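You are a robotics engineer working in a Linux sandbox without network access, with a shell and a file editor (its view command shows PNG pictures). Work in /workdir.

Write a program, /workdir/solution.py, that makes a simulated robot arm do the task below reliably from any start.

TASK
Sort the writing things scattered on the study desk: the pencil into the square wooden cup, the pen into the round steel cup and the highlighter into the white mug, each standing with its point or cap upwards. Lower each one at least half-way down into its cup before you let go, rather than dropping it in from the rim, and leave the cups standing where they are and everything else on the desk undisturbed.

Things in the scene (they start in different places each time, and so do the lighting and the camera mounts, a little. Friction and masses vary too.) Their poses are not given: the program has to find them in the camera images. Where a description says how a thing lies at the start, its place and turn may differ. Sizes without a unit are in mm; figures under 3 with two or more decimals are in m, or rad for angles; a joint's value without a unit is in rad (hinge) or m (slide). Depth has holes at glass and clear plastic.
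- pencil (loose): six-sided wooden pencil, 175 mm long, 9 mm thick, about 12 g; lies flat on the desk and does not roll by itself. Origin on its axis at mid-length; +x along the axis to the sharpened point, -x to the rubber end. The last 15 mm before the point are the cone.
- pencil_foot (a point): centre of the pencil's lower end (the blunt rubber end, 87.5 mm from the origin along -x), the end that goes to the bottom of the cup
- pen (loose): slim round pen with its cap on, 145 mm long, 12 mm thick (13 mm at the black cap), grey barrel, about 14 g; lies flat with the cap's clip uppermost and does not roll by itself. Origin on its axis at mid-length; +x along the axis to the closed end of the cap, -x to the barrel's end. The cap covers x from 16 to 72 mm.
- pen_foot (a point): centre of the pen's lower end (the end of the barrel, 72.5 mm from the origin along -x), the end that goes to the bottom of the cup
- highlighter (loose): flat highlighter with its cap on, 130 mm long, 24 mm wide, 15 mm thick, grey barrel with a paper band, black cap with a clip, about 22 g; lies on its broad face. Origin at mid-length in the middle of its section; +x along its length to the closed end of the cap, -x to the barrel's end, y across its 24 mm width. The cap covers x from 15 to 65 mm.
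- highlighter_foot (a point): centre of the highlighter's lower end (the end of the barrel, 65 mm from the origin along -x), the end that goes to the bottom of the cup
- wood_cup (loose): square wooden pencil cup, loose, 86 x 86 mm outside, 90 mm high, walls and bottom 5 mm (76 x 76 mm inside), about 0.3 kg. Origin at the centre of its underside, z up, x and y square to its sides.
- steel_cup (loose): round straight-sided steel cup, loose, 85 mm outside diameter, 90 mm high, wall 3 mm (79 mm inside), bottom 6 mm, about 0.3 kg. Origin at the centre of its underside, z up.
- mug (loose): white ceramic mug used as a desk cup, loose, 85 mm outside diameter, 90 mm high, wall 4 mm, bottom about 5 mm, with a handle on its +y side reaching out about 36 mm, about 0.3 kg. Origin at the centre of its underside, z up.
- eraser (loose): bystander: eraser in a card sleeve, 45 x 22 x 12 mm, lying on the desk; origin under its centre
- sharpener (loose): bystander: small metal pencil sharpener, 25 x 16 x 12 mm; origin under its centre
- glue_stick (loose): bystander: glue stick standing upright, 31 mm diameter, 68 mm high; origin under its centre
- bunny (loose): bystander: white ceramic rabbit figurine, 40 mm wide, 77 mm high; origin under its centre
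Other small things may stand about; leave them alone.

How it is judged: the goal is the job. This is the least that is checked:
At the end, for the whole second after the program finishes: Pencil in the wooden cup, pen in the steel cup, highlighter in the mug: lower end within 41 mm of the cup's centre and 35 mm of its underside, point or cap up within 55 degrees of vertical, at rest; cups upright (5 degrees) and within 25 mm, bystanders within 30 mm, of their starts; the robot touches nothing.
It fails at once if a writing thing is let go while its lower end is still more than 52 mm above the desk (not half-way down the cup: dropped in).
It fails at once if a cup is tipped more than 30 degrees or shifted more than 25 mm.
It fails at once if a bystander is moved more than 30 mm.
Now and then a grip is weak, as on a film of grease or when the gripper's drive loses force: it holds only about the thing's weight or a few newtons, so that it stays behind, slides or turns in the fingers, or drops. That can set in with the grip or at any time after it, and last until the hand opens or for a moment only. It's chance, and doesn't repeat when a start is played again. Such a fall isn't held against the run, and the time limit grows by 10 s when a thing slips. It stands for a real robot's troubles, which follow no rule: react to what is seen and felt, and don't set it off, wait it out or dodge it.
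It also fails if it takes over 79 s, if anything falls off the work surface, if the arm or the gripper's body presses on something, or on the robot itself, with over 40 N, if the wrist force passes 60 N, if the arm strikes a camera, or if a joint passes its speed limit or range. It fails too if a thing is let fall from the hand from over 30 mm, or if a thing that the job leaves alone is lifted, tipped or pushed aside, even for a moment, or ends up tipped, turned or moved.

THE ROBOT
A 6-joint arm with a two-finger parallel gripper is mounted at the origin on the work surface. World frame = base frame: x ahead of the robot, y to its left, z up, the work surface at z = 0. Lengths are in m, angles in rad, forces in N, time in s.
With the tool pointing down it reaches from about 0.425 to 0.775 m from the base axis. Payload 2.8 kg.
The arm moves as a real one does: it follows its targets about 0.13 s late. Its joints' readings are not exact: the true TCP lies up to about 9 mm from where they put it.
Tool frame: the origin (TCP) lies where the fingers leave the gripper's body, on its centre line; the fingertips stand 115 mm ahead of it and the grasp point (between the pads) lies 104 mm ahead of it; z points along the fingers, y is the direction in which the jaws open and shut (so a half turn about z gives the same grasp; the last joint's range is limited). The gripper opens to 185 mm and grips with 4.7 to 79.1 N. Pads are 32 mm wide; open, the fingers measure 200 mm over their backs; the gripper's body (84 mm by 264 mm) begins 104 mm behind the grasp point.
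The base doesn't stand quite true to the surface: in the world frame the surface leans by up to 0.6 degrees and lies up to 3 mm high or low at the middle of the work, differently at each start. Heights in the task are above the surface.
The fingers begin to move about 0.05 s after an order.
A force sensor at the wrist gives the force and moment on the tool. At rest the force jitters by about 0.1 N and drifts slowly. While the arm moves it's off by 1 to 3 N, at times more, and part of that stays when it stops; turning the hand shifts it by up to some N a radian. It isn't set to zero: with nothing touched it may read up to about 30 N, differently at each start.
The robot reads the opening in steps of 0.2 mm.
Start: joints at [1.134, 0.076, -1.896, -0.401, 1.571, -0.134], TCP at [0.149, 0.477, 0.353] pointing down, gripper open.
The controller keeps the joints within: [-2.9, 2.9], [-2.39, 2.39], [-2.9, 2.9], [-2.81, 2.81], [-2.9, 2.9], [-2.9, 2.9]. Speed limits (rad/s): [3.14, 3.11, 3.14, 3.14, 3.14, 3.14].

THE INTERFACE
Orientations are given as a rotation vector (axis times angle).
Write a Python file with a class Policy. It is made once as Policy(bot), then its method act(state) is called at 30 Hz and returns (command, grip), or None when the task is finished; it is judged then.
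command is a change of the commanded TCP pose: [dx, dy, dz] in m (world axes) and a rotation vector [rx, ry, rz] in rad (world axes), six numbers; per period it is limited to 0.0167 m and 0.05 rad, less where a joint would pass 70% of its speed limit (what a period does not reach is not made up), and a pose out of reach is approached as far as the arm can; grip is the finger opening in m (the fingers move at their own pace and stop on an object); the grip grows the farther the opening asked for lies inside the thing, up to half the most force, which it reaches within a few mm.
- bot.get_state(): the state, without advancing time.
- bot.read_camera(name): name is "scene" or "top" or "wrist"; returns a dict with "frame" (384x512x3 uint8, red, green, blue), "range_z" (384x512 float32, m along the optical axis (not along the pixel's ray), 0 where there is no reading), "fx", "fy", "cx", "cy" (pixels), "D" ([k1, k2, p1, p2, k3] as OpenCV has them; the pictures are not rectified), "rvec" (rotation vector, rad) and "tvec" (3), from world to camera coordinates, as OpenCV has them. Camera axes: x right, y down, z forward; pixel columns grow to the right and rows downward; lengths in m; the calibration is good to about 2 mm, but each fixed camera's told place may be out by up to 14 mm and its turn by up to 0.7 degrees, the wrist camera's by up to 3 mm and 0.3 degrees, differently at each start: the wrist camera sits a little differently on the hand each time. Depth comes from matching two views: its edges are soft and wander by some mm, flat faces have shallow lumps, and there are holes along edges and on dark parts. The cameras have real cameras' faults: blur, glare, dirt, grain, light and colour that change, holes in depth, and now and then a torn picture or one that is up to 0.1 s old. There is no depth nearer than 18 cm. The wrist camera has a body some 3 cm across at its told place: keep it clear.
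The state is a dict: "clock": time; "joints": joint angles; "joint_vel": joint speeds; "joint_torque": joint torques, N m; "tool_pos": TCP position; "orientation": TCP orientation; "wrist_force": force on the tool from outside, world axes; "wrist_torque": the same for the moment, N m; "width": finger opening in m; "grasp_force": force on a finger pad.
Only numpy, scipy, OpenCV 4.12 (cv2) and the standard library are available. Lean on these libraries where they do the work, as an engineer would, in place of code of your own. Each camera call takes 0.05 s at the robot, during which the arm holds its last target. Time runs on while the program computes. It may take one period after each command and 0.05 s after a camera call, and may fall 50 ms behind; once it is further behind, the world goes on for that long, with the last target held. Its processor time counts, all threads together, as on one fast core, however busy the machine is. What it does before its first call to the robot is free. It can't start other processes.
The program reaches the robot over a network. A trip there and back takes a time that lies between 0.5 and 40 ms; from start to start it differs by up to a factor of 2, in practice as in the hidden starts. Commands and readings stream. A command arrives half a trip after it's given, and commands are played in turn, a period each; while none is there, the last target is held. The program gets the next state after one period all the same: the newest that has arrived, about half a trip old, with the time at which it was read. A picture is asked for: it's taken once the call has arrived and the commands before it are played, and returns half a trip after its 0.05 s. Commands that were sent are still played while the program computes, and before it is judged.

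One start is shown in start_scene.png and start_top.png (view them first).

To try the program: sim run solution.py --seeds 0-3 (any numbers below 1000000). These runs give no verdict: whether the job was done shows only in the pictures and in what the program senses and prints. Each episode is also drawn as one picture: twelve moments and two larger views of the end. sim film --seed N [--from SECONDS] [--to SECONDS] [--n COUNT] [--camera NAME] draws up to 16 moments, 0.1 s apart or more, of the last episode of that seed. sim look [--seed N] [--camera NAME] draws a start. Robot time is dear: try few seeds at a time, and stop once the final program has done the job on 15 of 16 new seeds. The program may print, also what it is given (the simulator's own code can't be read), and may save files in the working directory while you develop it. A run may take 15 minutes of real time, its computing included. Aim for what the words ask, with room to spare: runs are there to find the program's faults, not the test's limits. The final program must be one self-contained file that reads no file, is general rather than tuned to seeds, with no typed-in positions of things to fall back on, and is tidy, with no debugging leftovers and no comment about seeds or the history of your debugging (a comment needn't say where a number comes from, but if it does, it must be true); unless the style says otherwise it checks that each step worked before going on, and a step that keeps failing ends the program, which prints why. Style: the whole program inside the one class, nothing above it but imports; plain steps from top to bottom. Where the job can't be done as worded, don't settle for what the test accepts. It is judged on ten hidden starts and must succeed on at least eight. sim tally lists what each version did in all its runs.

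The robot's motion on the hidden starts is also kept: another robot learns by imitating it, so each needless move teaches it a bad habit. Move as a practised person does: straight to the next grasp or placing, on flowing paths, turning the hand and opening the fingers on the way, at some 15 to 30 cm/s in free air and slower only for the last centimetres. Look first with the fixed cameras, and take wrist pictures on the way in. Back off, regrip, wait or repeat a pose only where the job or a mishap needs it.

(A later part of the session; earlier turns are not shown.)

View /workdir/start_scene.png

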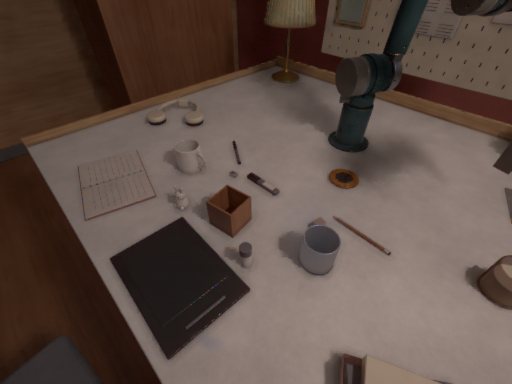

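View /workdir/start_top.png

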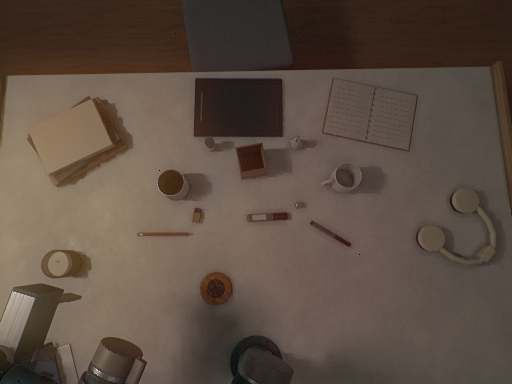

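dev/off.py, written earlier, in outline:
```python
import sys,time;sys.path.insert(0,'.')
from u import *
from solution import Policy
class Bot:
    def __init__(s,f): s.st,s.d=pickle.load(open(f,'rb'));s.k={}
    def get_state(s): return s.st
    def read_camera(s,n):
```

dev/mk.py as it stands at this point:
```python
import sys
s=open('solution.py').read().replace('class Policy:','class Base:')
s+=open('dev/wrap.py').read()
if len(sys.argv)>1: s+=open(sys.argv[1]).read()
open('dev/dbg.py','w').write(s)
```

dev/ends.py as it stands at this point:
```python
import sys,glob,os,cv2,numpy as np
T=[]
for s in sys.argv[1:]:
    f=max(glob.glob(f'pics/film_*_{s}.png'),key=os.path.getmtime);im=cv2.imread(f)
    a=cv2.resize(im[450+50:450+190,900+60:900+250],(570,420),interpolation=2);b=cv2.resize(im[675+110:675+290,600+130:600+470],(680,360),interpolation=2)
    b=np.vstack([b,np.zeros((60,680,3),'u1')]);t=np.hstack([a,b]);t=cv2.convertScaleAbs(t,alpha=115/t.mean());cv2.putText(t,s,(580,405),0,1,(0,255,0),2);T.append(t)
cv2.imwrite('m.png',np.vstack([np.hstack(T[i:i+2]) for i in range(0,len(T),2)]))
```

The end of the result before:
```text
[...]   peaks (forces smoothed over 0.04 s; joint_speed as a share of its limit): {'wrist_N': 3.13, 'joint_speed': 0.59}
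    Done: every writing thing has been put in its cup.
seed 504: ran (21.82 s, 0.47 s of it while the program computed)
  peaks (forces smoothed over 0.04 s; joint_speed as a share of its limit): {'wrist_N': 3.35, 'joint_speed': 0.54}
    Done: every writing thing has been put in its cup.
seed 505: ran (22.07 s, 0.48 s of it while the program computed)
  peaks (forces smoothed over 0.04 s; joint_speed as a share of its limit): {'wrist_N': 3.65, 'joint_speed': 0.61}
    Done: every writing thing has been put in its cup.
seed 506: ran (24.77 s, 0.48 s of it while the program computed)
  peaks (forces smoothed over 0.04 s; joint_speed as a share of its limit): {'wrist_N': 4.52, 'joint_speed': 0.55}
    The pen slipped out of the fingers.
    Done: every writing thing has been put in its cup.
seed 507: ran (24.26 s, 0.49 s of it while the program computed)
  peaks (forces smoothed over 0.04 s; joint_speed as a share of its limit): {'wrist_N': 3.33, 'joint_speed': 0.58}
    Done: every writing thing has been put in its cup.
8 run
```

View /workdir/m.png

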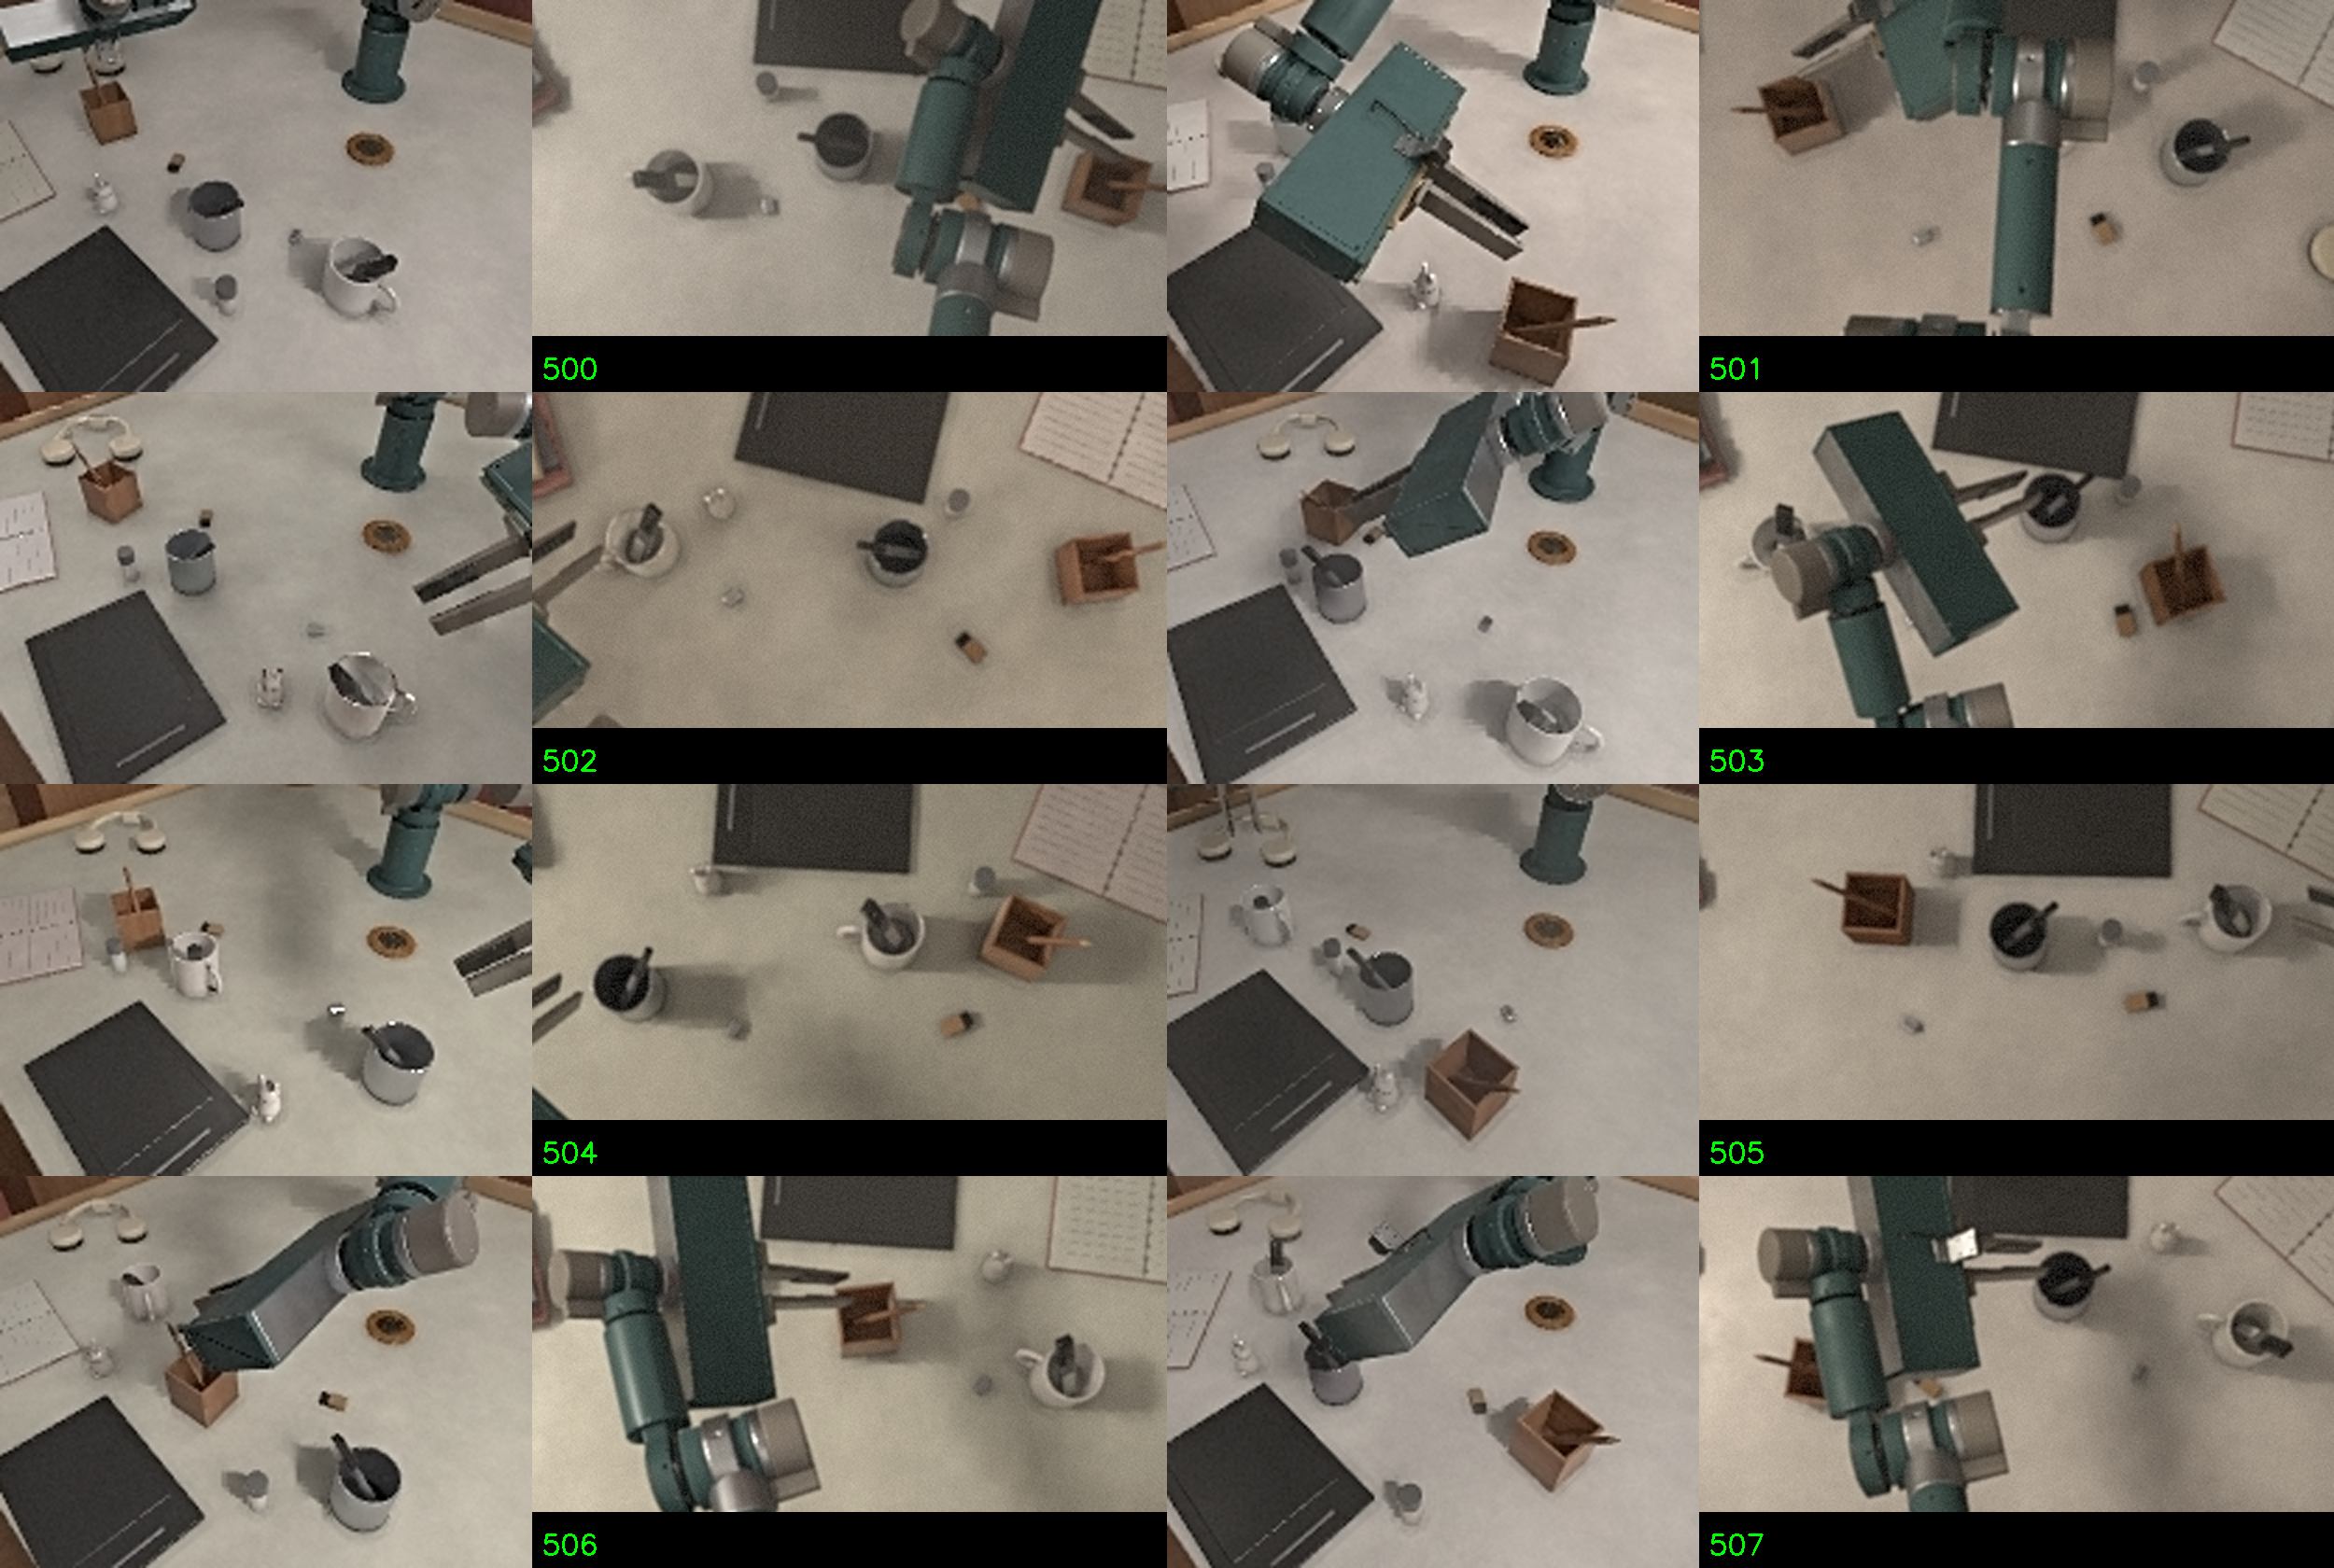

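```bash
cd /workdir; sim run solution.py --seeds 508-515 | grep -v -E "drawn|printed"; python3 dev/ends.py $(seq 508 515)
```

View /workdir/m.png

```text
seed 508: ran (24.94 s, 0.97 s of it while the program computed)
  peaks (forces smoothed over 0.04 s; joint_speed as a share of its limit): {'wrist_N': 3.6, 'joint_speed': 0.62}
    Done: every writing thing has been put in its cup.
seed 509: ran (22.65 s, 0.52 s of it while the program computed)
  peaks (forces smoothed over 0.04 s; joint_speed as a share of its limit): {'wrist_N': 3.36, 'joint_speed': 0.61}
    Done: every writing thing has been put in its cup.
seed 510: ran (23.57 s, 0.53 s of it while the program computed)
  peaks (forces smoothed over 0.04 s; joint_speed as a share of its limit): {'wrist_N': 3.76, 'joint_speed': 0.6}
    Done: every writing thing has been put in its cup.
seed 511: ran (25.19 s, 0.53 s of it while the program computed)
  peaks (forces smoothed over 0.04 s; joint_speed as a share of its limit): {'wrist_N': 2.7, 'joint_speed': 0.6}
    Done: every writing thing has been put in its cup.
seed 512: ran (23.06 s, 0.49 s of it while the program computed)
  peaks (forces smoothed over 0.04 s; joint_speed as a share of its limit): {'wrist_N': 3.82, 'joint_speed': 0.56}
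    Done: every writing thing has been put in its cup.
seed 513: ran (24.56 s, 0.49 s of it while the program computed)
  peaks (forces smoothed over 0.04 s; joint_speed as a share of its limit): {'wrist_N': 4.46, 'joint_speed': 0.58}
    Done: every writing thing has been put in its cup.
seed 514: ran (21.97 s, 0.47 s of it while the program computed)
  peaks (forces smoothed over 0.04 s; joint_speed as a share of its limit): {'wrist_N': 4.13, 'joint_speed': 0.61}
    Done: every writing thing has been put in its cup.
seed 515: ran (23.71 s, 0.51 s of it while the program computed)
  peaks (forces smoothed over 0.04 s; joint_speed as a share of its limit): {'wrist_N': 3.58, 'joint_speed': 0.61}
    Done: every writing thing has been put in its cup.
8 run
```

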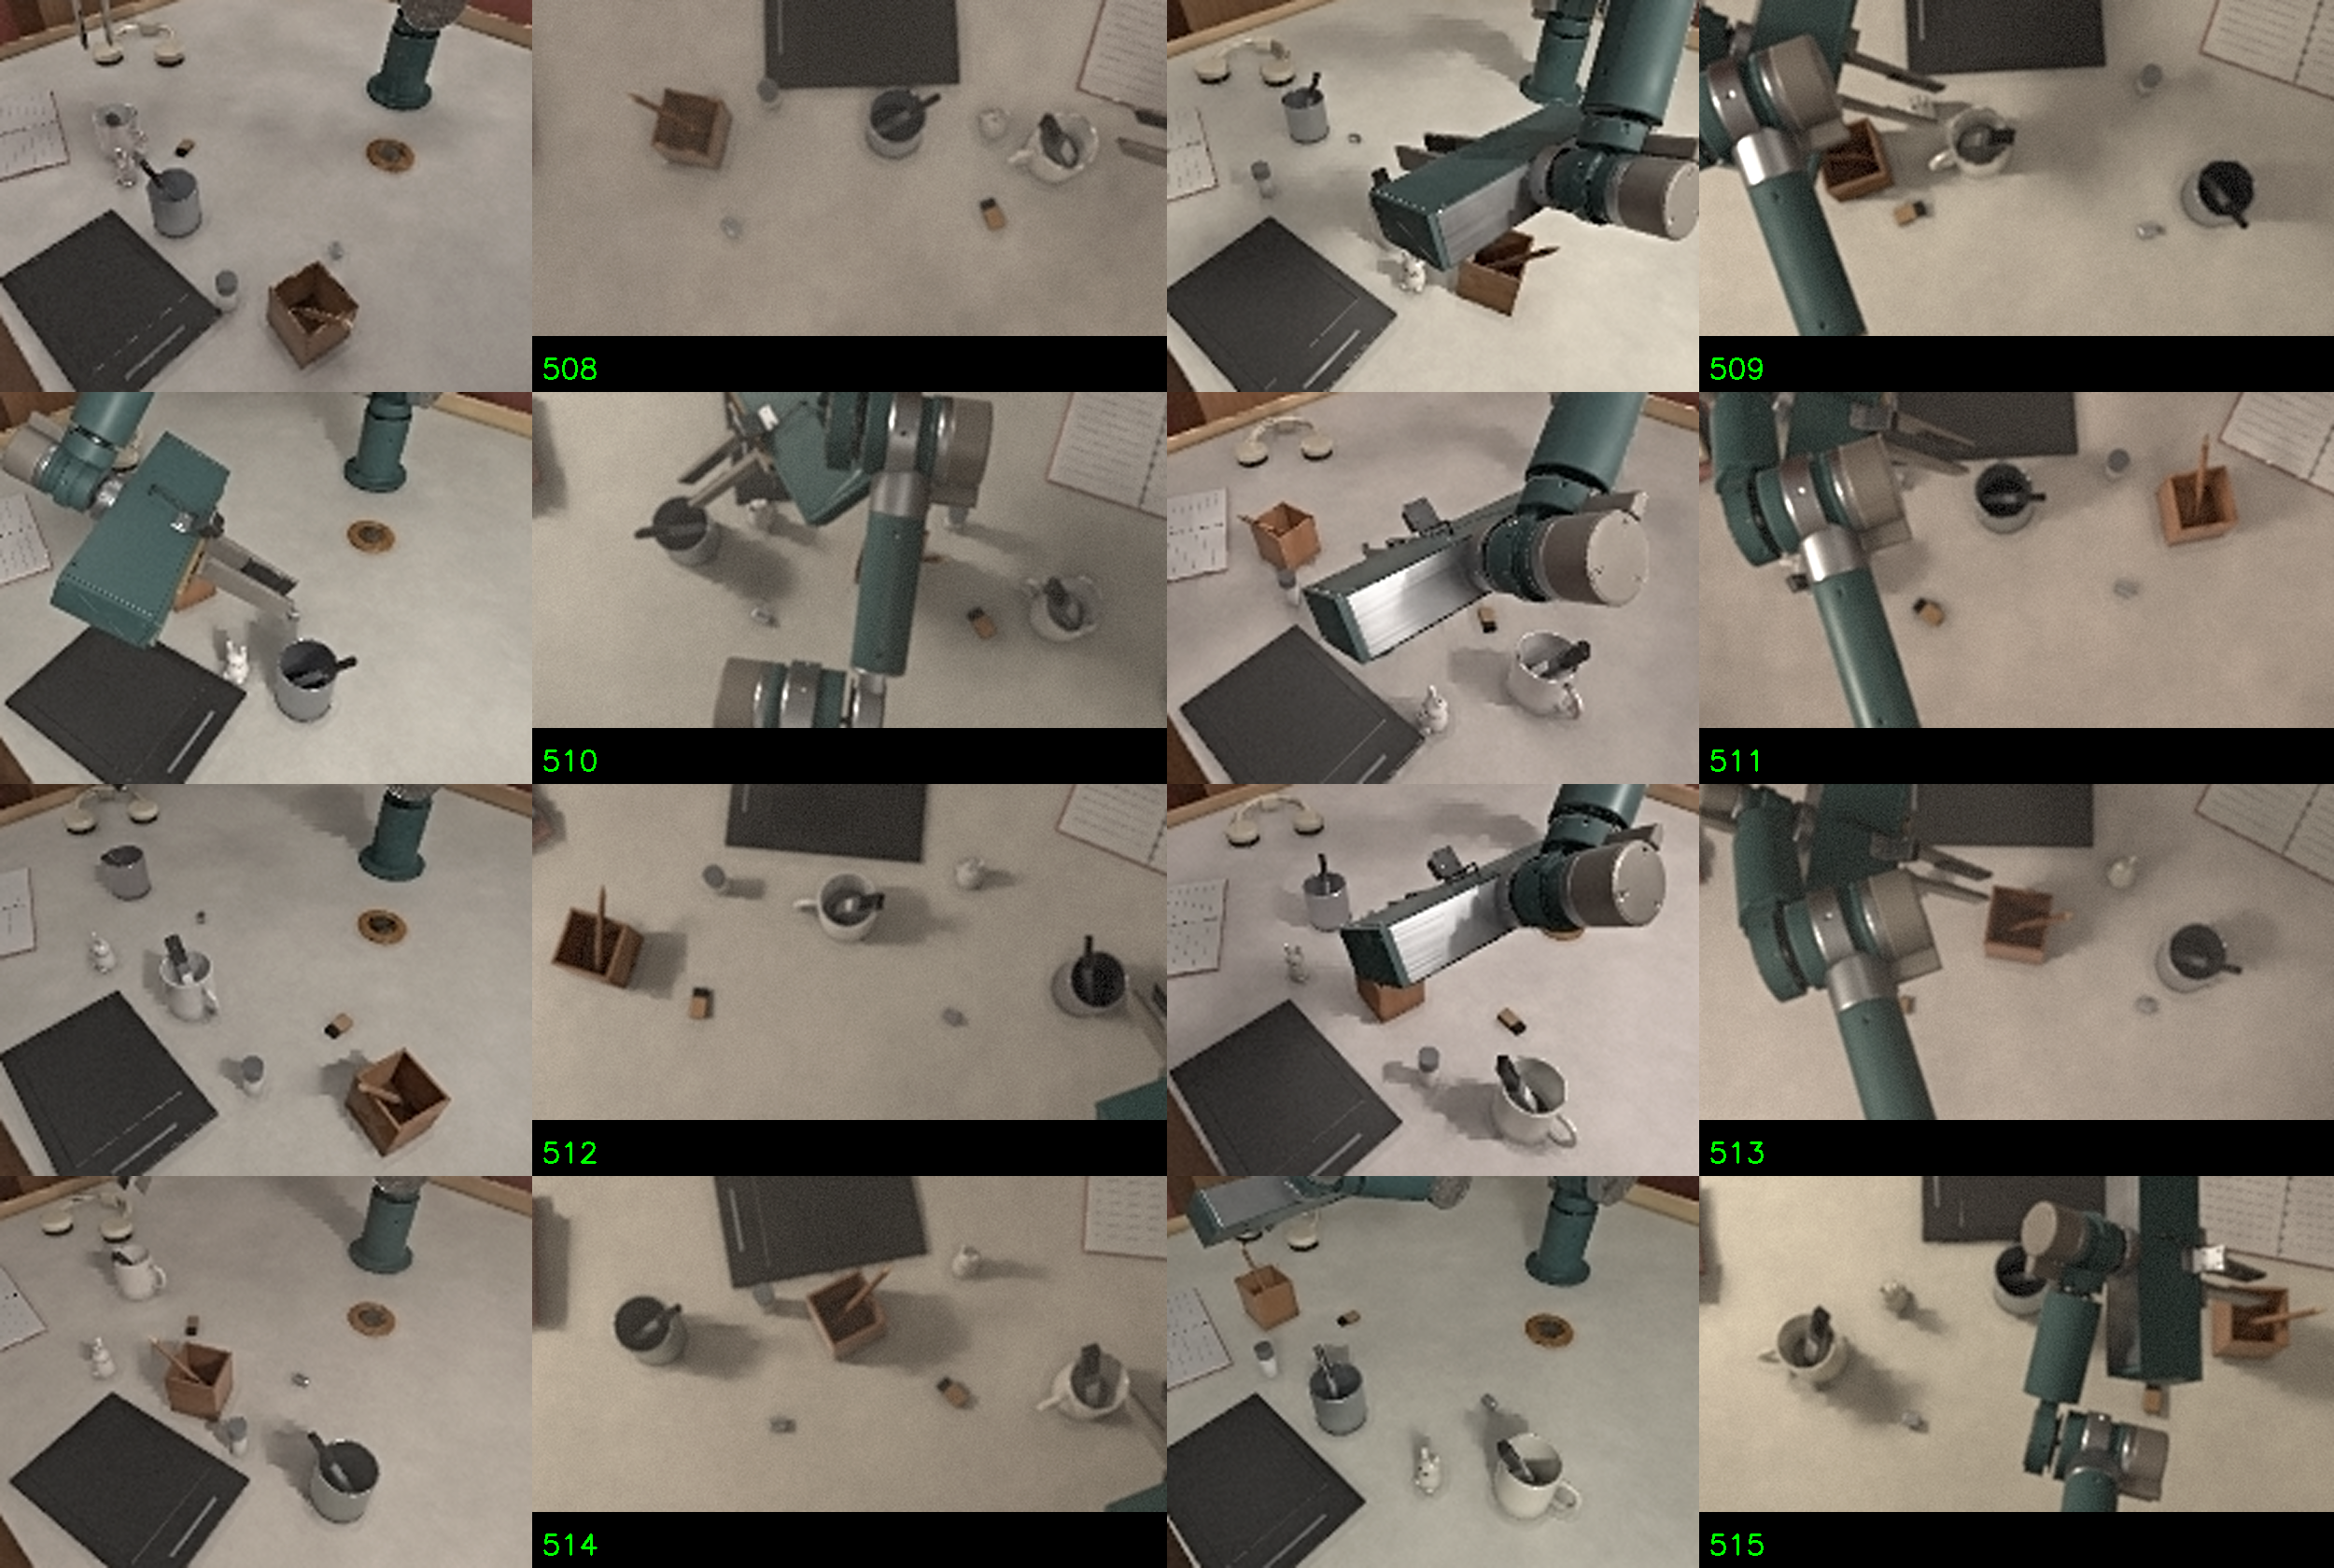

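```bash
cd /workdir; a=$(sim film --seed 501 --from 8 --to 23 --n 6 | awk '{print $2}'); b=$(sim film --seed 510 --from 9 --to 23 --n 6| awk '{print $2}'); python3 -c "
import cv2,numpy as np;cv2.imwrite('m.png',np.vstack([cv2.imread('$a'),cv2.imread('$b')]))"
cat > dev/o.py <<'E'
from off import *
import glob,os
D=[]
for f in sorted(glob.glob('data/run_*'),key=os.path.getmtime)[-22:]:
    log,ev,info=pickle.load(open(f,'rb'));b=Bot.__new__(Bot);b.st=ev[0][1];b.k={};S=[e for e in ev if e[0]=='scene'];b.d=[S[0],S[-1]]
    p=Policy(b);p.offset=info['offset'];v=[p.look('scene'),p.look('scene')]
    for c in info['cups'].values():
        a=[p.fit_cup(x,c['centre'],c['yaw'],c['square']) for x in v]
        if all(a):D.append(np.linalg.norm(a[0]['centre']-a[1]['centre'])*1e3)
print(len(D),np.round(np.sort(D)[-8:],1),np.median(D))
E
python3 dev/o.py; sim tally | tail -8; grep -n -i -E "seed|debug|open\(" solution.py
```

View /workdir/m.png

```text
66 [ 1.1  1.1  1.1  1.2  1.3  1.4  1.4 36.2] 0.5173108175414087
version 5, dev/dbg.py: 1 runs, on seeds 3; peak wrist force 4 N, highest fall 3 mm, largest shift of a thing to be left alone 0 mm
version 6, dev/dbg.py: 4 runs, on seeds 1,4,6,15; peak wrist force 7 N, highest fall 4 mm, largest shift of a thing to be left alone 0 mm
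version 7, dev/dbg.py: 5 runs, on seeds 2,6,9,12,14; peak wrist force 27 N, highest fall 4 mm, largest shift of a thing to be left alone 0 mm
version 8, dev/dbg.py: 8 runs, on seeds 20-27; peak wrist force 5 N, highest fall 3 mm, largest shift of a thing to be left alone 0 mm
version 9, dev/dbg.py: 3 runs, on seeds 30-32; peak wrist force 23 N, highest fall 4 mm, largest shift of a thing to be left alone 0 mm
version 10, dev/dbg.py: 3 runs, on seeds 7,10,33; peak wrist force 6 N, highest fall 3 mm, largest shift of a thing to be left alone 43 mm
version 11, dev/dbg.py: 4 runs, on seeds 105,112-113,127; peak wrist force 4 N, highest fall 3 mm, largest shift of a thing to be left alone 0 mm
version 12, solution.py as it stands: 16 runs, on seeds 500-515; peak wrist force 5 N, highest fall 6 mm, largest shift of a thing to be left alone 0 mm
```

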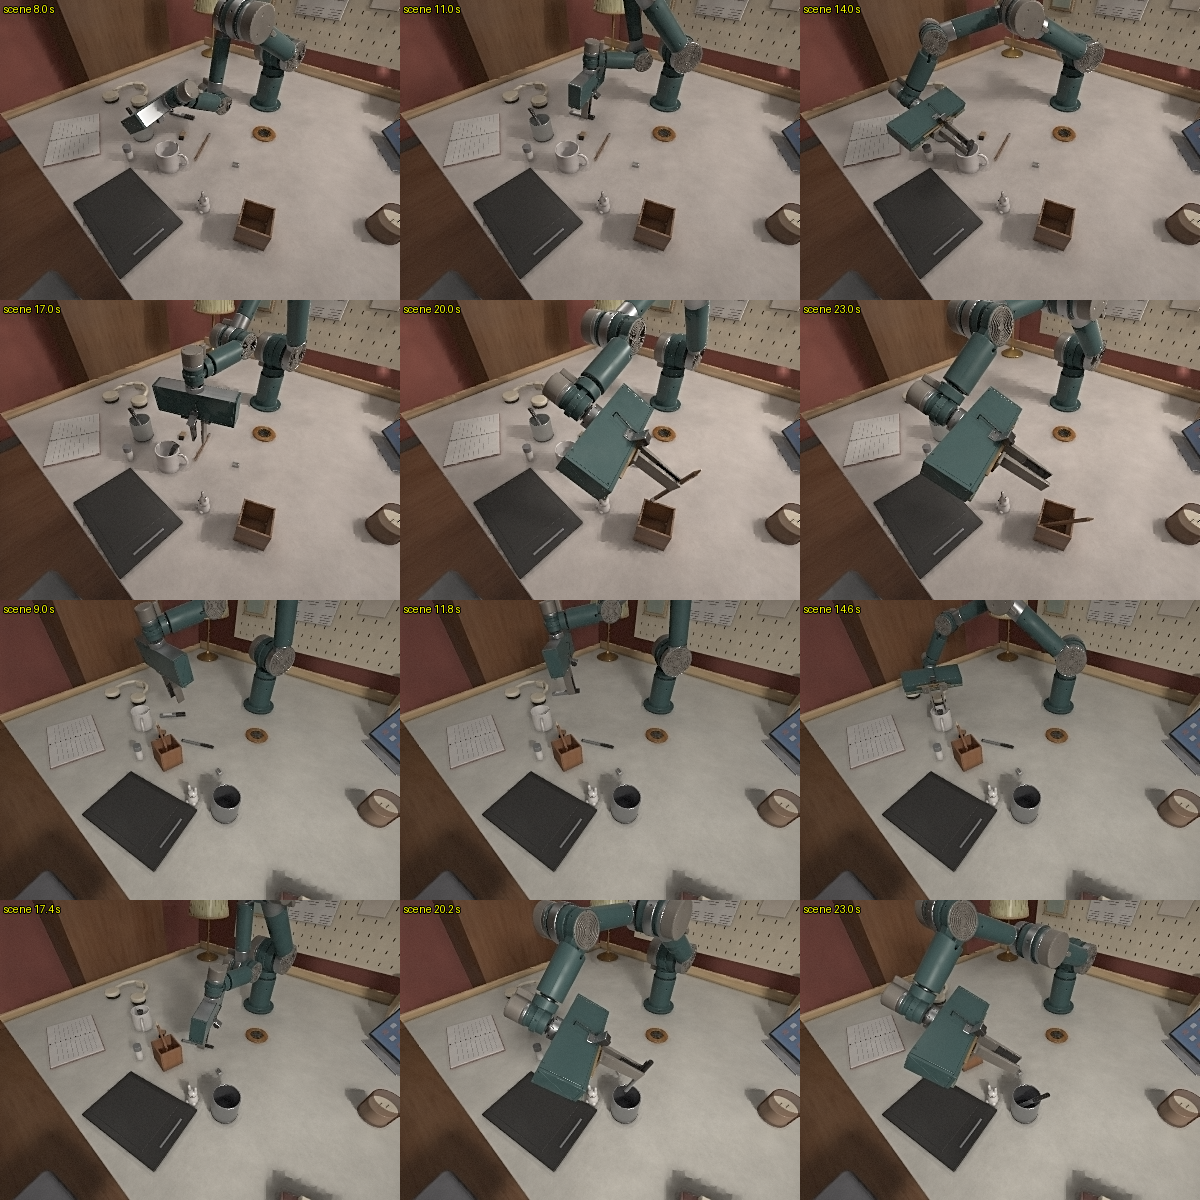

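```bash
cd /workdir; sed -i 's/        if all(a):D.append(\(.*\))$/        if all(a):D.append(\1);D[-1]>5 and print(f,c,a[1]["centre"]-a[0]["centre"])/' dev/o.py; python3 dev/o.py; python3 - <<'E'
import glob,os,cv2,numpy as np
I=[cv2.imread(max(glob.glob(f'pics/film_*_{s}.png'),key=os.path.getmtime))[:675] for s in (7,10,33)]
cv2.imwrite('m.png',np.vstack(I))
E
```

View /workdir/m.png

```text
data/run_91454355.pkl {'centre': array([ 0.6207, -0.01  ]), 'yaw': np.float64(-12.441629819982504), 'square': False, 'misfit': np.float64(4.509339683553064e-06)} [-0.0207 -0.0297]
66 [ 1.1  1.1  1.1  1.2  1.3  1.4  1.4 36.2] 0.5173108175414087
```

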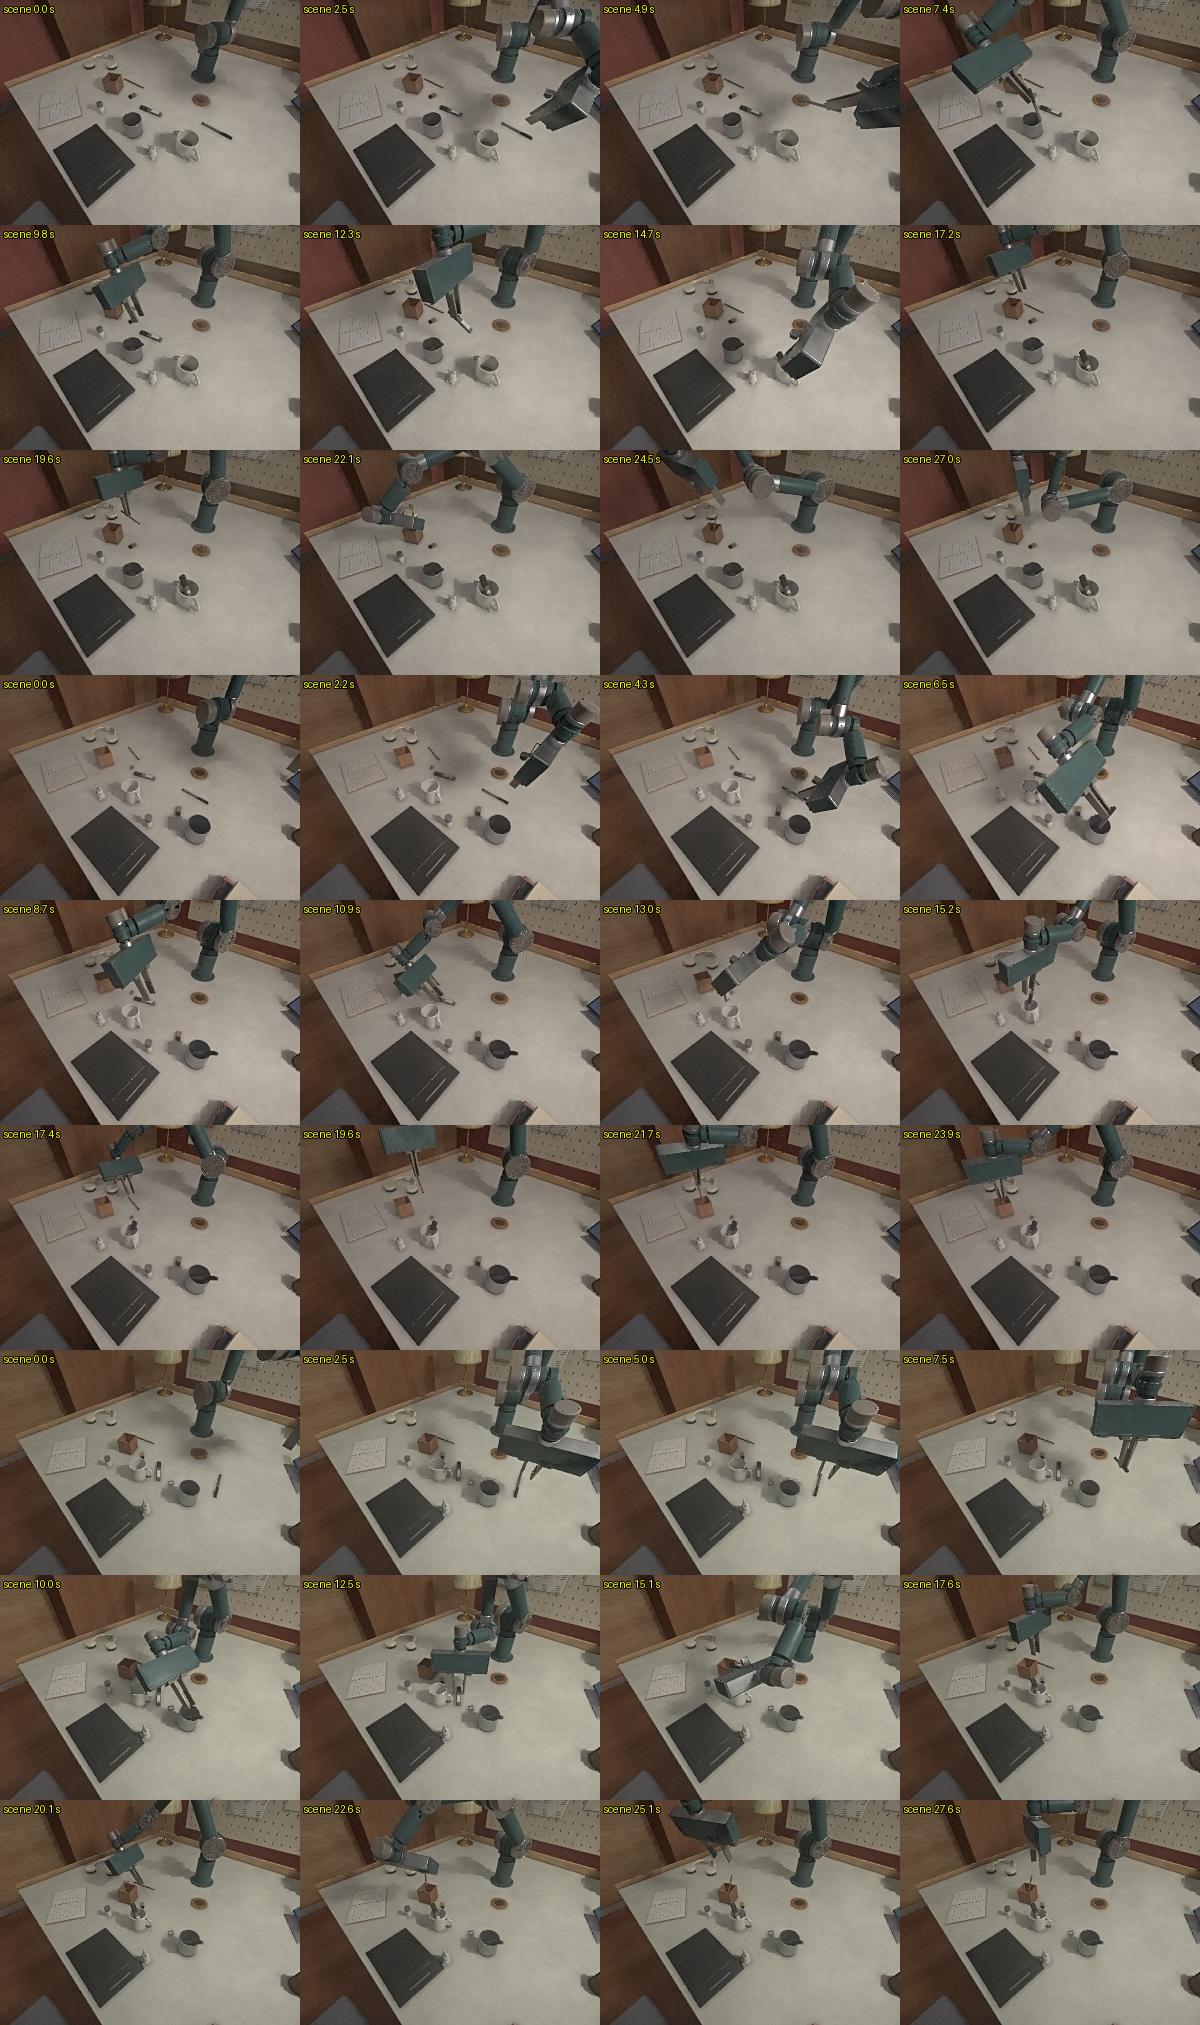

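```bash
cd /workdir; python3 dev/mk.py dev/x_turn.py; sim run dev/dbg.py --seeds 10,18 | grep -v -E "printed|drawn| loc there|slow| pick True"; sim tally | tail -2
```

```text
seed 10: ran (27.18 s, 0.51 s of it while the program computed)
  peaks (forces smoothed over 0.04 s; joint_speed as a share of its limit): {'wrist_N': 5.54, 'joint_speed': 0.47}
    tag 91454355
    0.00 plan pen -1.0 16 280 0.0 0.035
    3.95 TURNED by 9
    5.75  hold wrist True [-0. -0.  0.] 0.0 off [-0.579  7.18 ] [-0.63   7.165] 2 dz 0.0 w 10.5 F 39.5
    6.97 plan highlighter 1.0 16 100 0.0 0.046
    9.24  stands pen scene True
    11.04 TURNED by 29
    13.04  hold wrist True [-27.979   0.     44.509] 31.8 off [ 2.506 10.744] [ 2.259 10.538] 6 dz 0.0 w 23.5 F 39.5
    14.33 plan pencil 1.0 16 74 0.0 0.031
    16.60  stands highlighter scene True
    18.53 TURNED by 39
    20.63  hold wrist True [-48.268   0.     58.619] 45.0 off [3.806 9.93 ] [4.134 9.429] 8 dz 0.0 w 7.7 F 39.5
    The pencil has shifted in the fingers: lining it up again.
    21.35  hold wrist True [0.362 0.    0.649] 0.0 off [3.454 9.768] [3.107 9.609] 9 dz 0.0 w 7.7 F 39.5
    23.71  stands pencil scene True
    Done: every writing thing has been put in its cup.
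    25.73 PENCIL foot [-4. 36.] lean 40
seed 18: ran (30.12 s, 0.47 s of it while the program computed)
  peaks (forces smoothed over 0.04 s; joint_speed as a share of its limit): {'wrist_N': 5.16, 'joint_speed': 0.61}
    tag 86603701
    0.00 plan pencil 1.0 16 270 0.0 0.031
    4.99 TURNED by 39
    8.39  hold wrist True [-49.63    0.     58.291] 45.6 off [ 0.627 16.239] [ 0.475 16.359] 3 dz 0.0 w 7.5 F 39.5
    The pencil has shifted in the fingers: lining it up again.
    9.14  hold wrist True [-0.101  0.    -0.044] 0.0 off [ 0.164 15.842] [-0.17  15.556] 4 dz 0.0 w 7.5 F 39.5
    10.39 plan highlighter 1.0 16 220 0.0 0.046
    11.89  stands pencil scene True
    13.70 TURNED by 29
    16.97  hold wrist True [-29.818   0.     45.852] 33.2 off [10.886 17.885] [11.048 17.943] 7 dz 0.0 w 23.5 F 39.5
    18.29 plan pen 1.0 16 240 0.0 0.035
    19.59  stands highlighter scene True
    21.29 TURNED by 19
    23.69  hold wrist True [-18.751   0.     35.057] 24.9 off [ 5.747 17.405] [ 5.496 17.692] 10 dz 0.0 w 10.2 F 39.5
    26.08  stands pen scene True
    Done: every writing thing has been put in its cup.
    28.67 PENCIL foot [ -3. -38.] lean 39
2 run
version 12, solution.py as it stands: 16 runs, on seeds 500-515; peak wrist force 5 N, highest fall 6 mm, largest shift of a thing to be left alone 0 mm
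version 13, dev/dbg.py: 2 runs, on seeds 10,18; peak wrist force 6 N, highest fall 4 mm, largest shift of a thing to be left alone 0 mm
```

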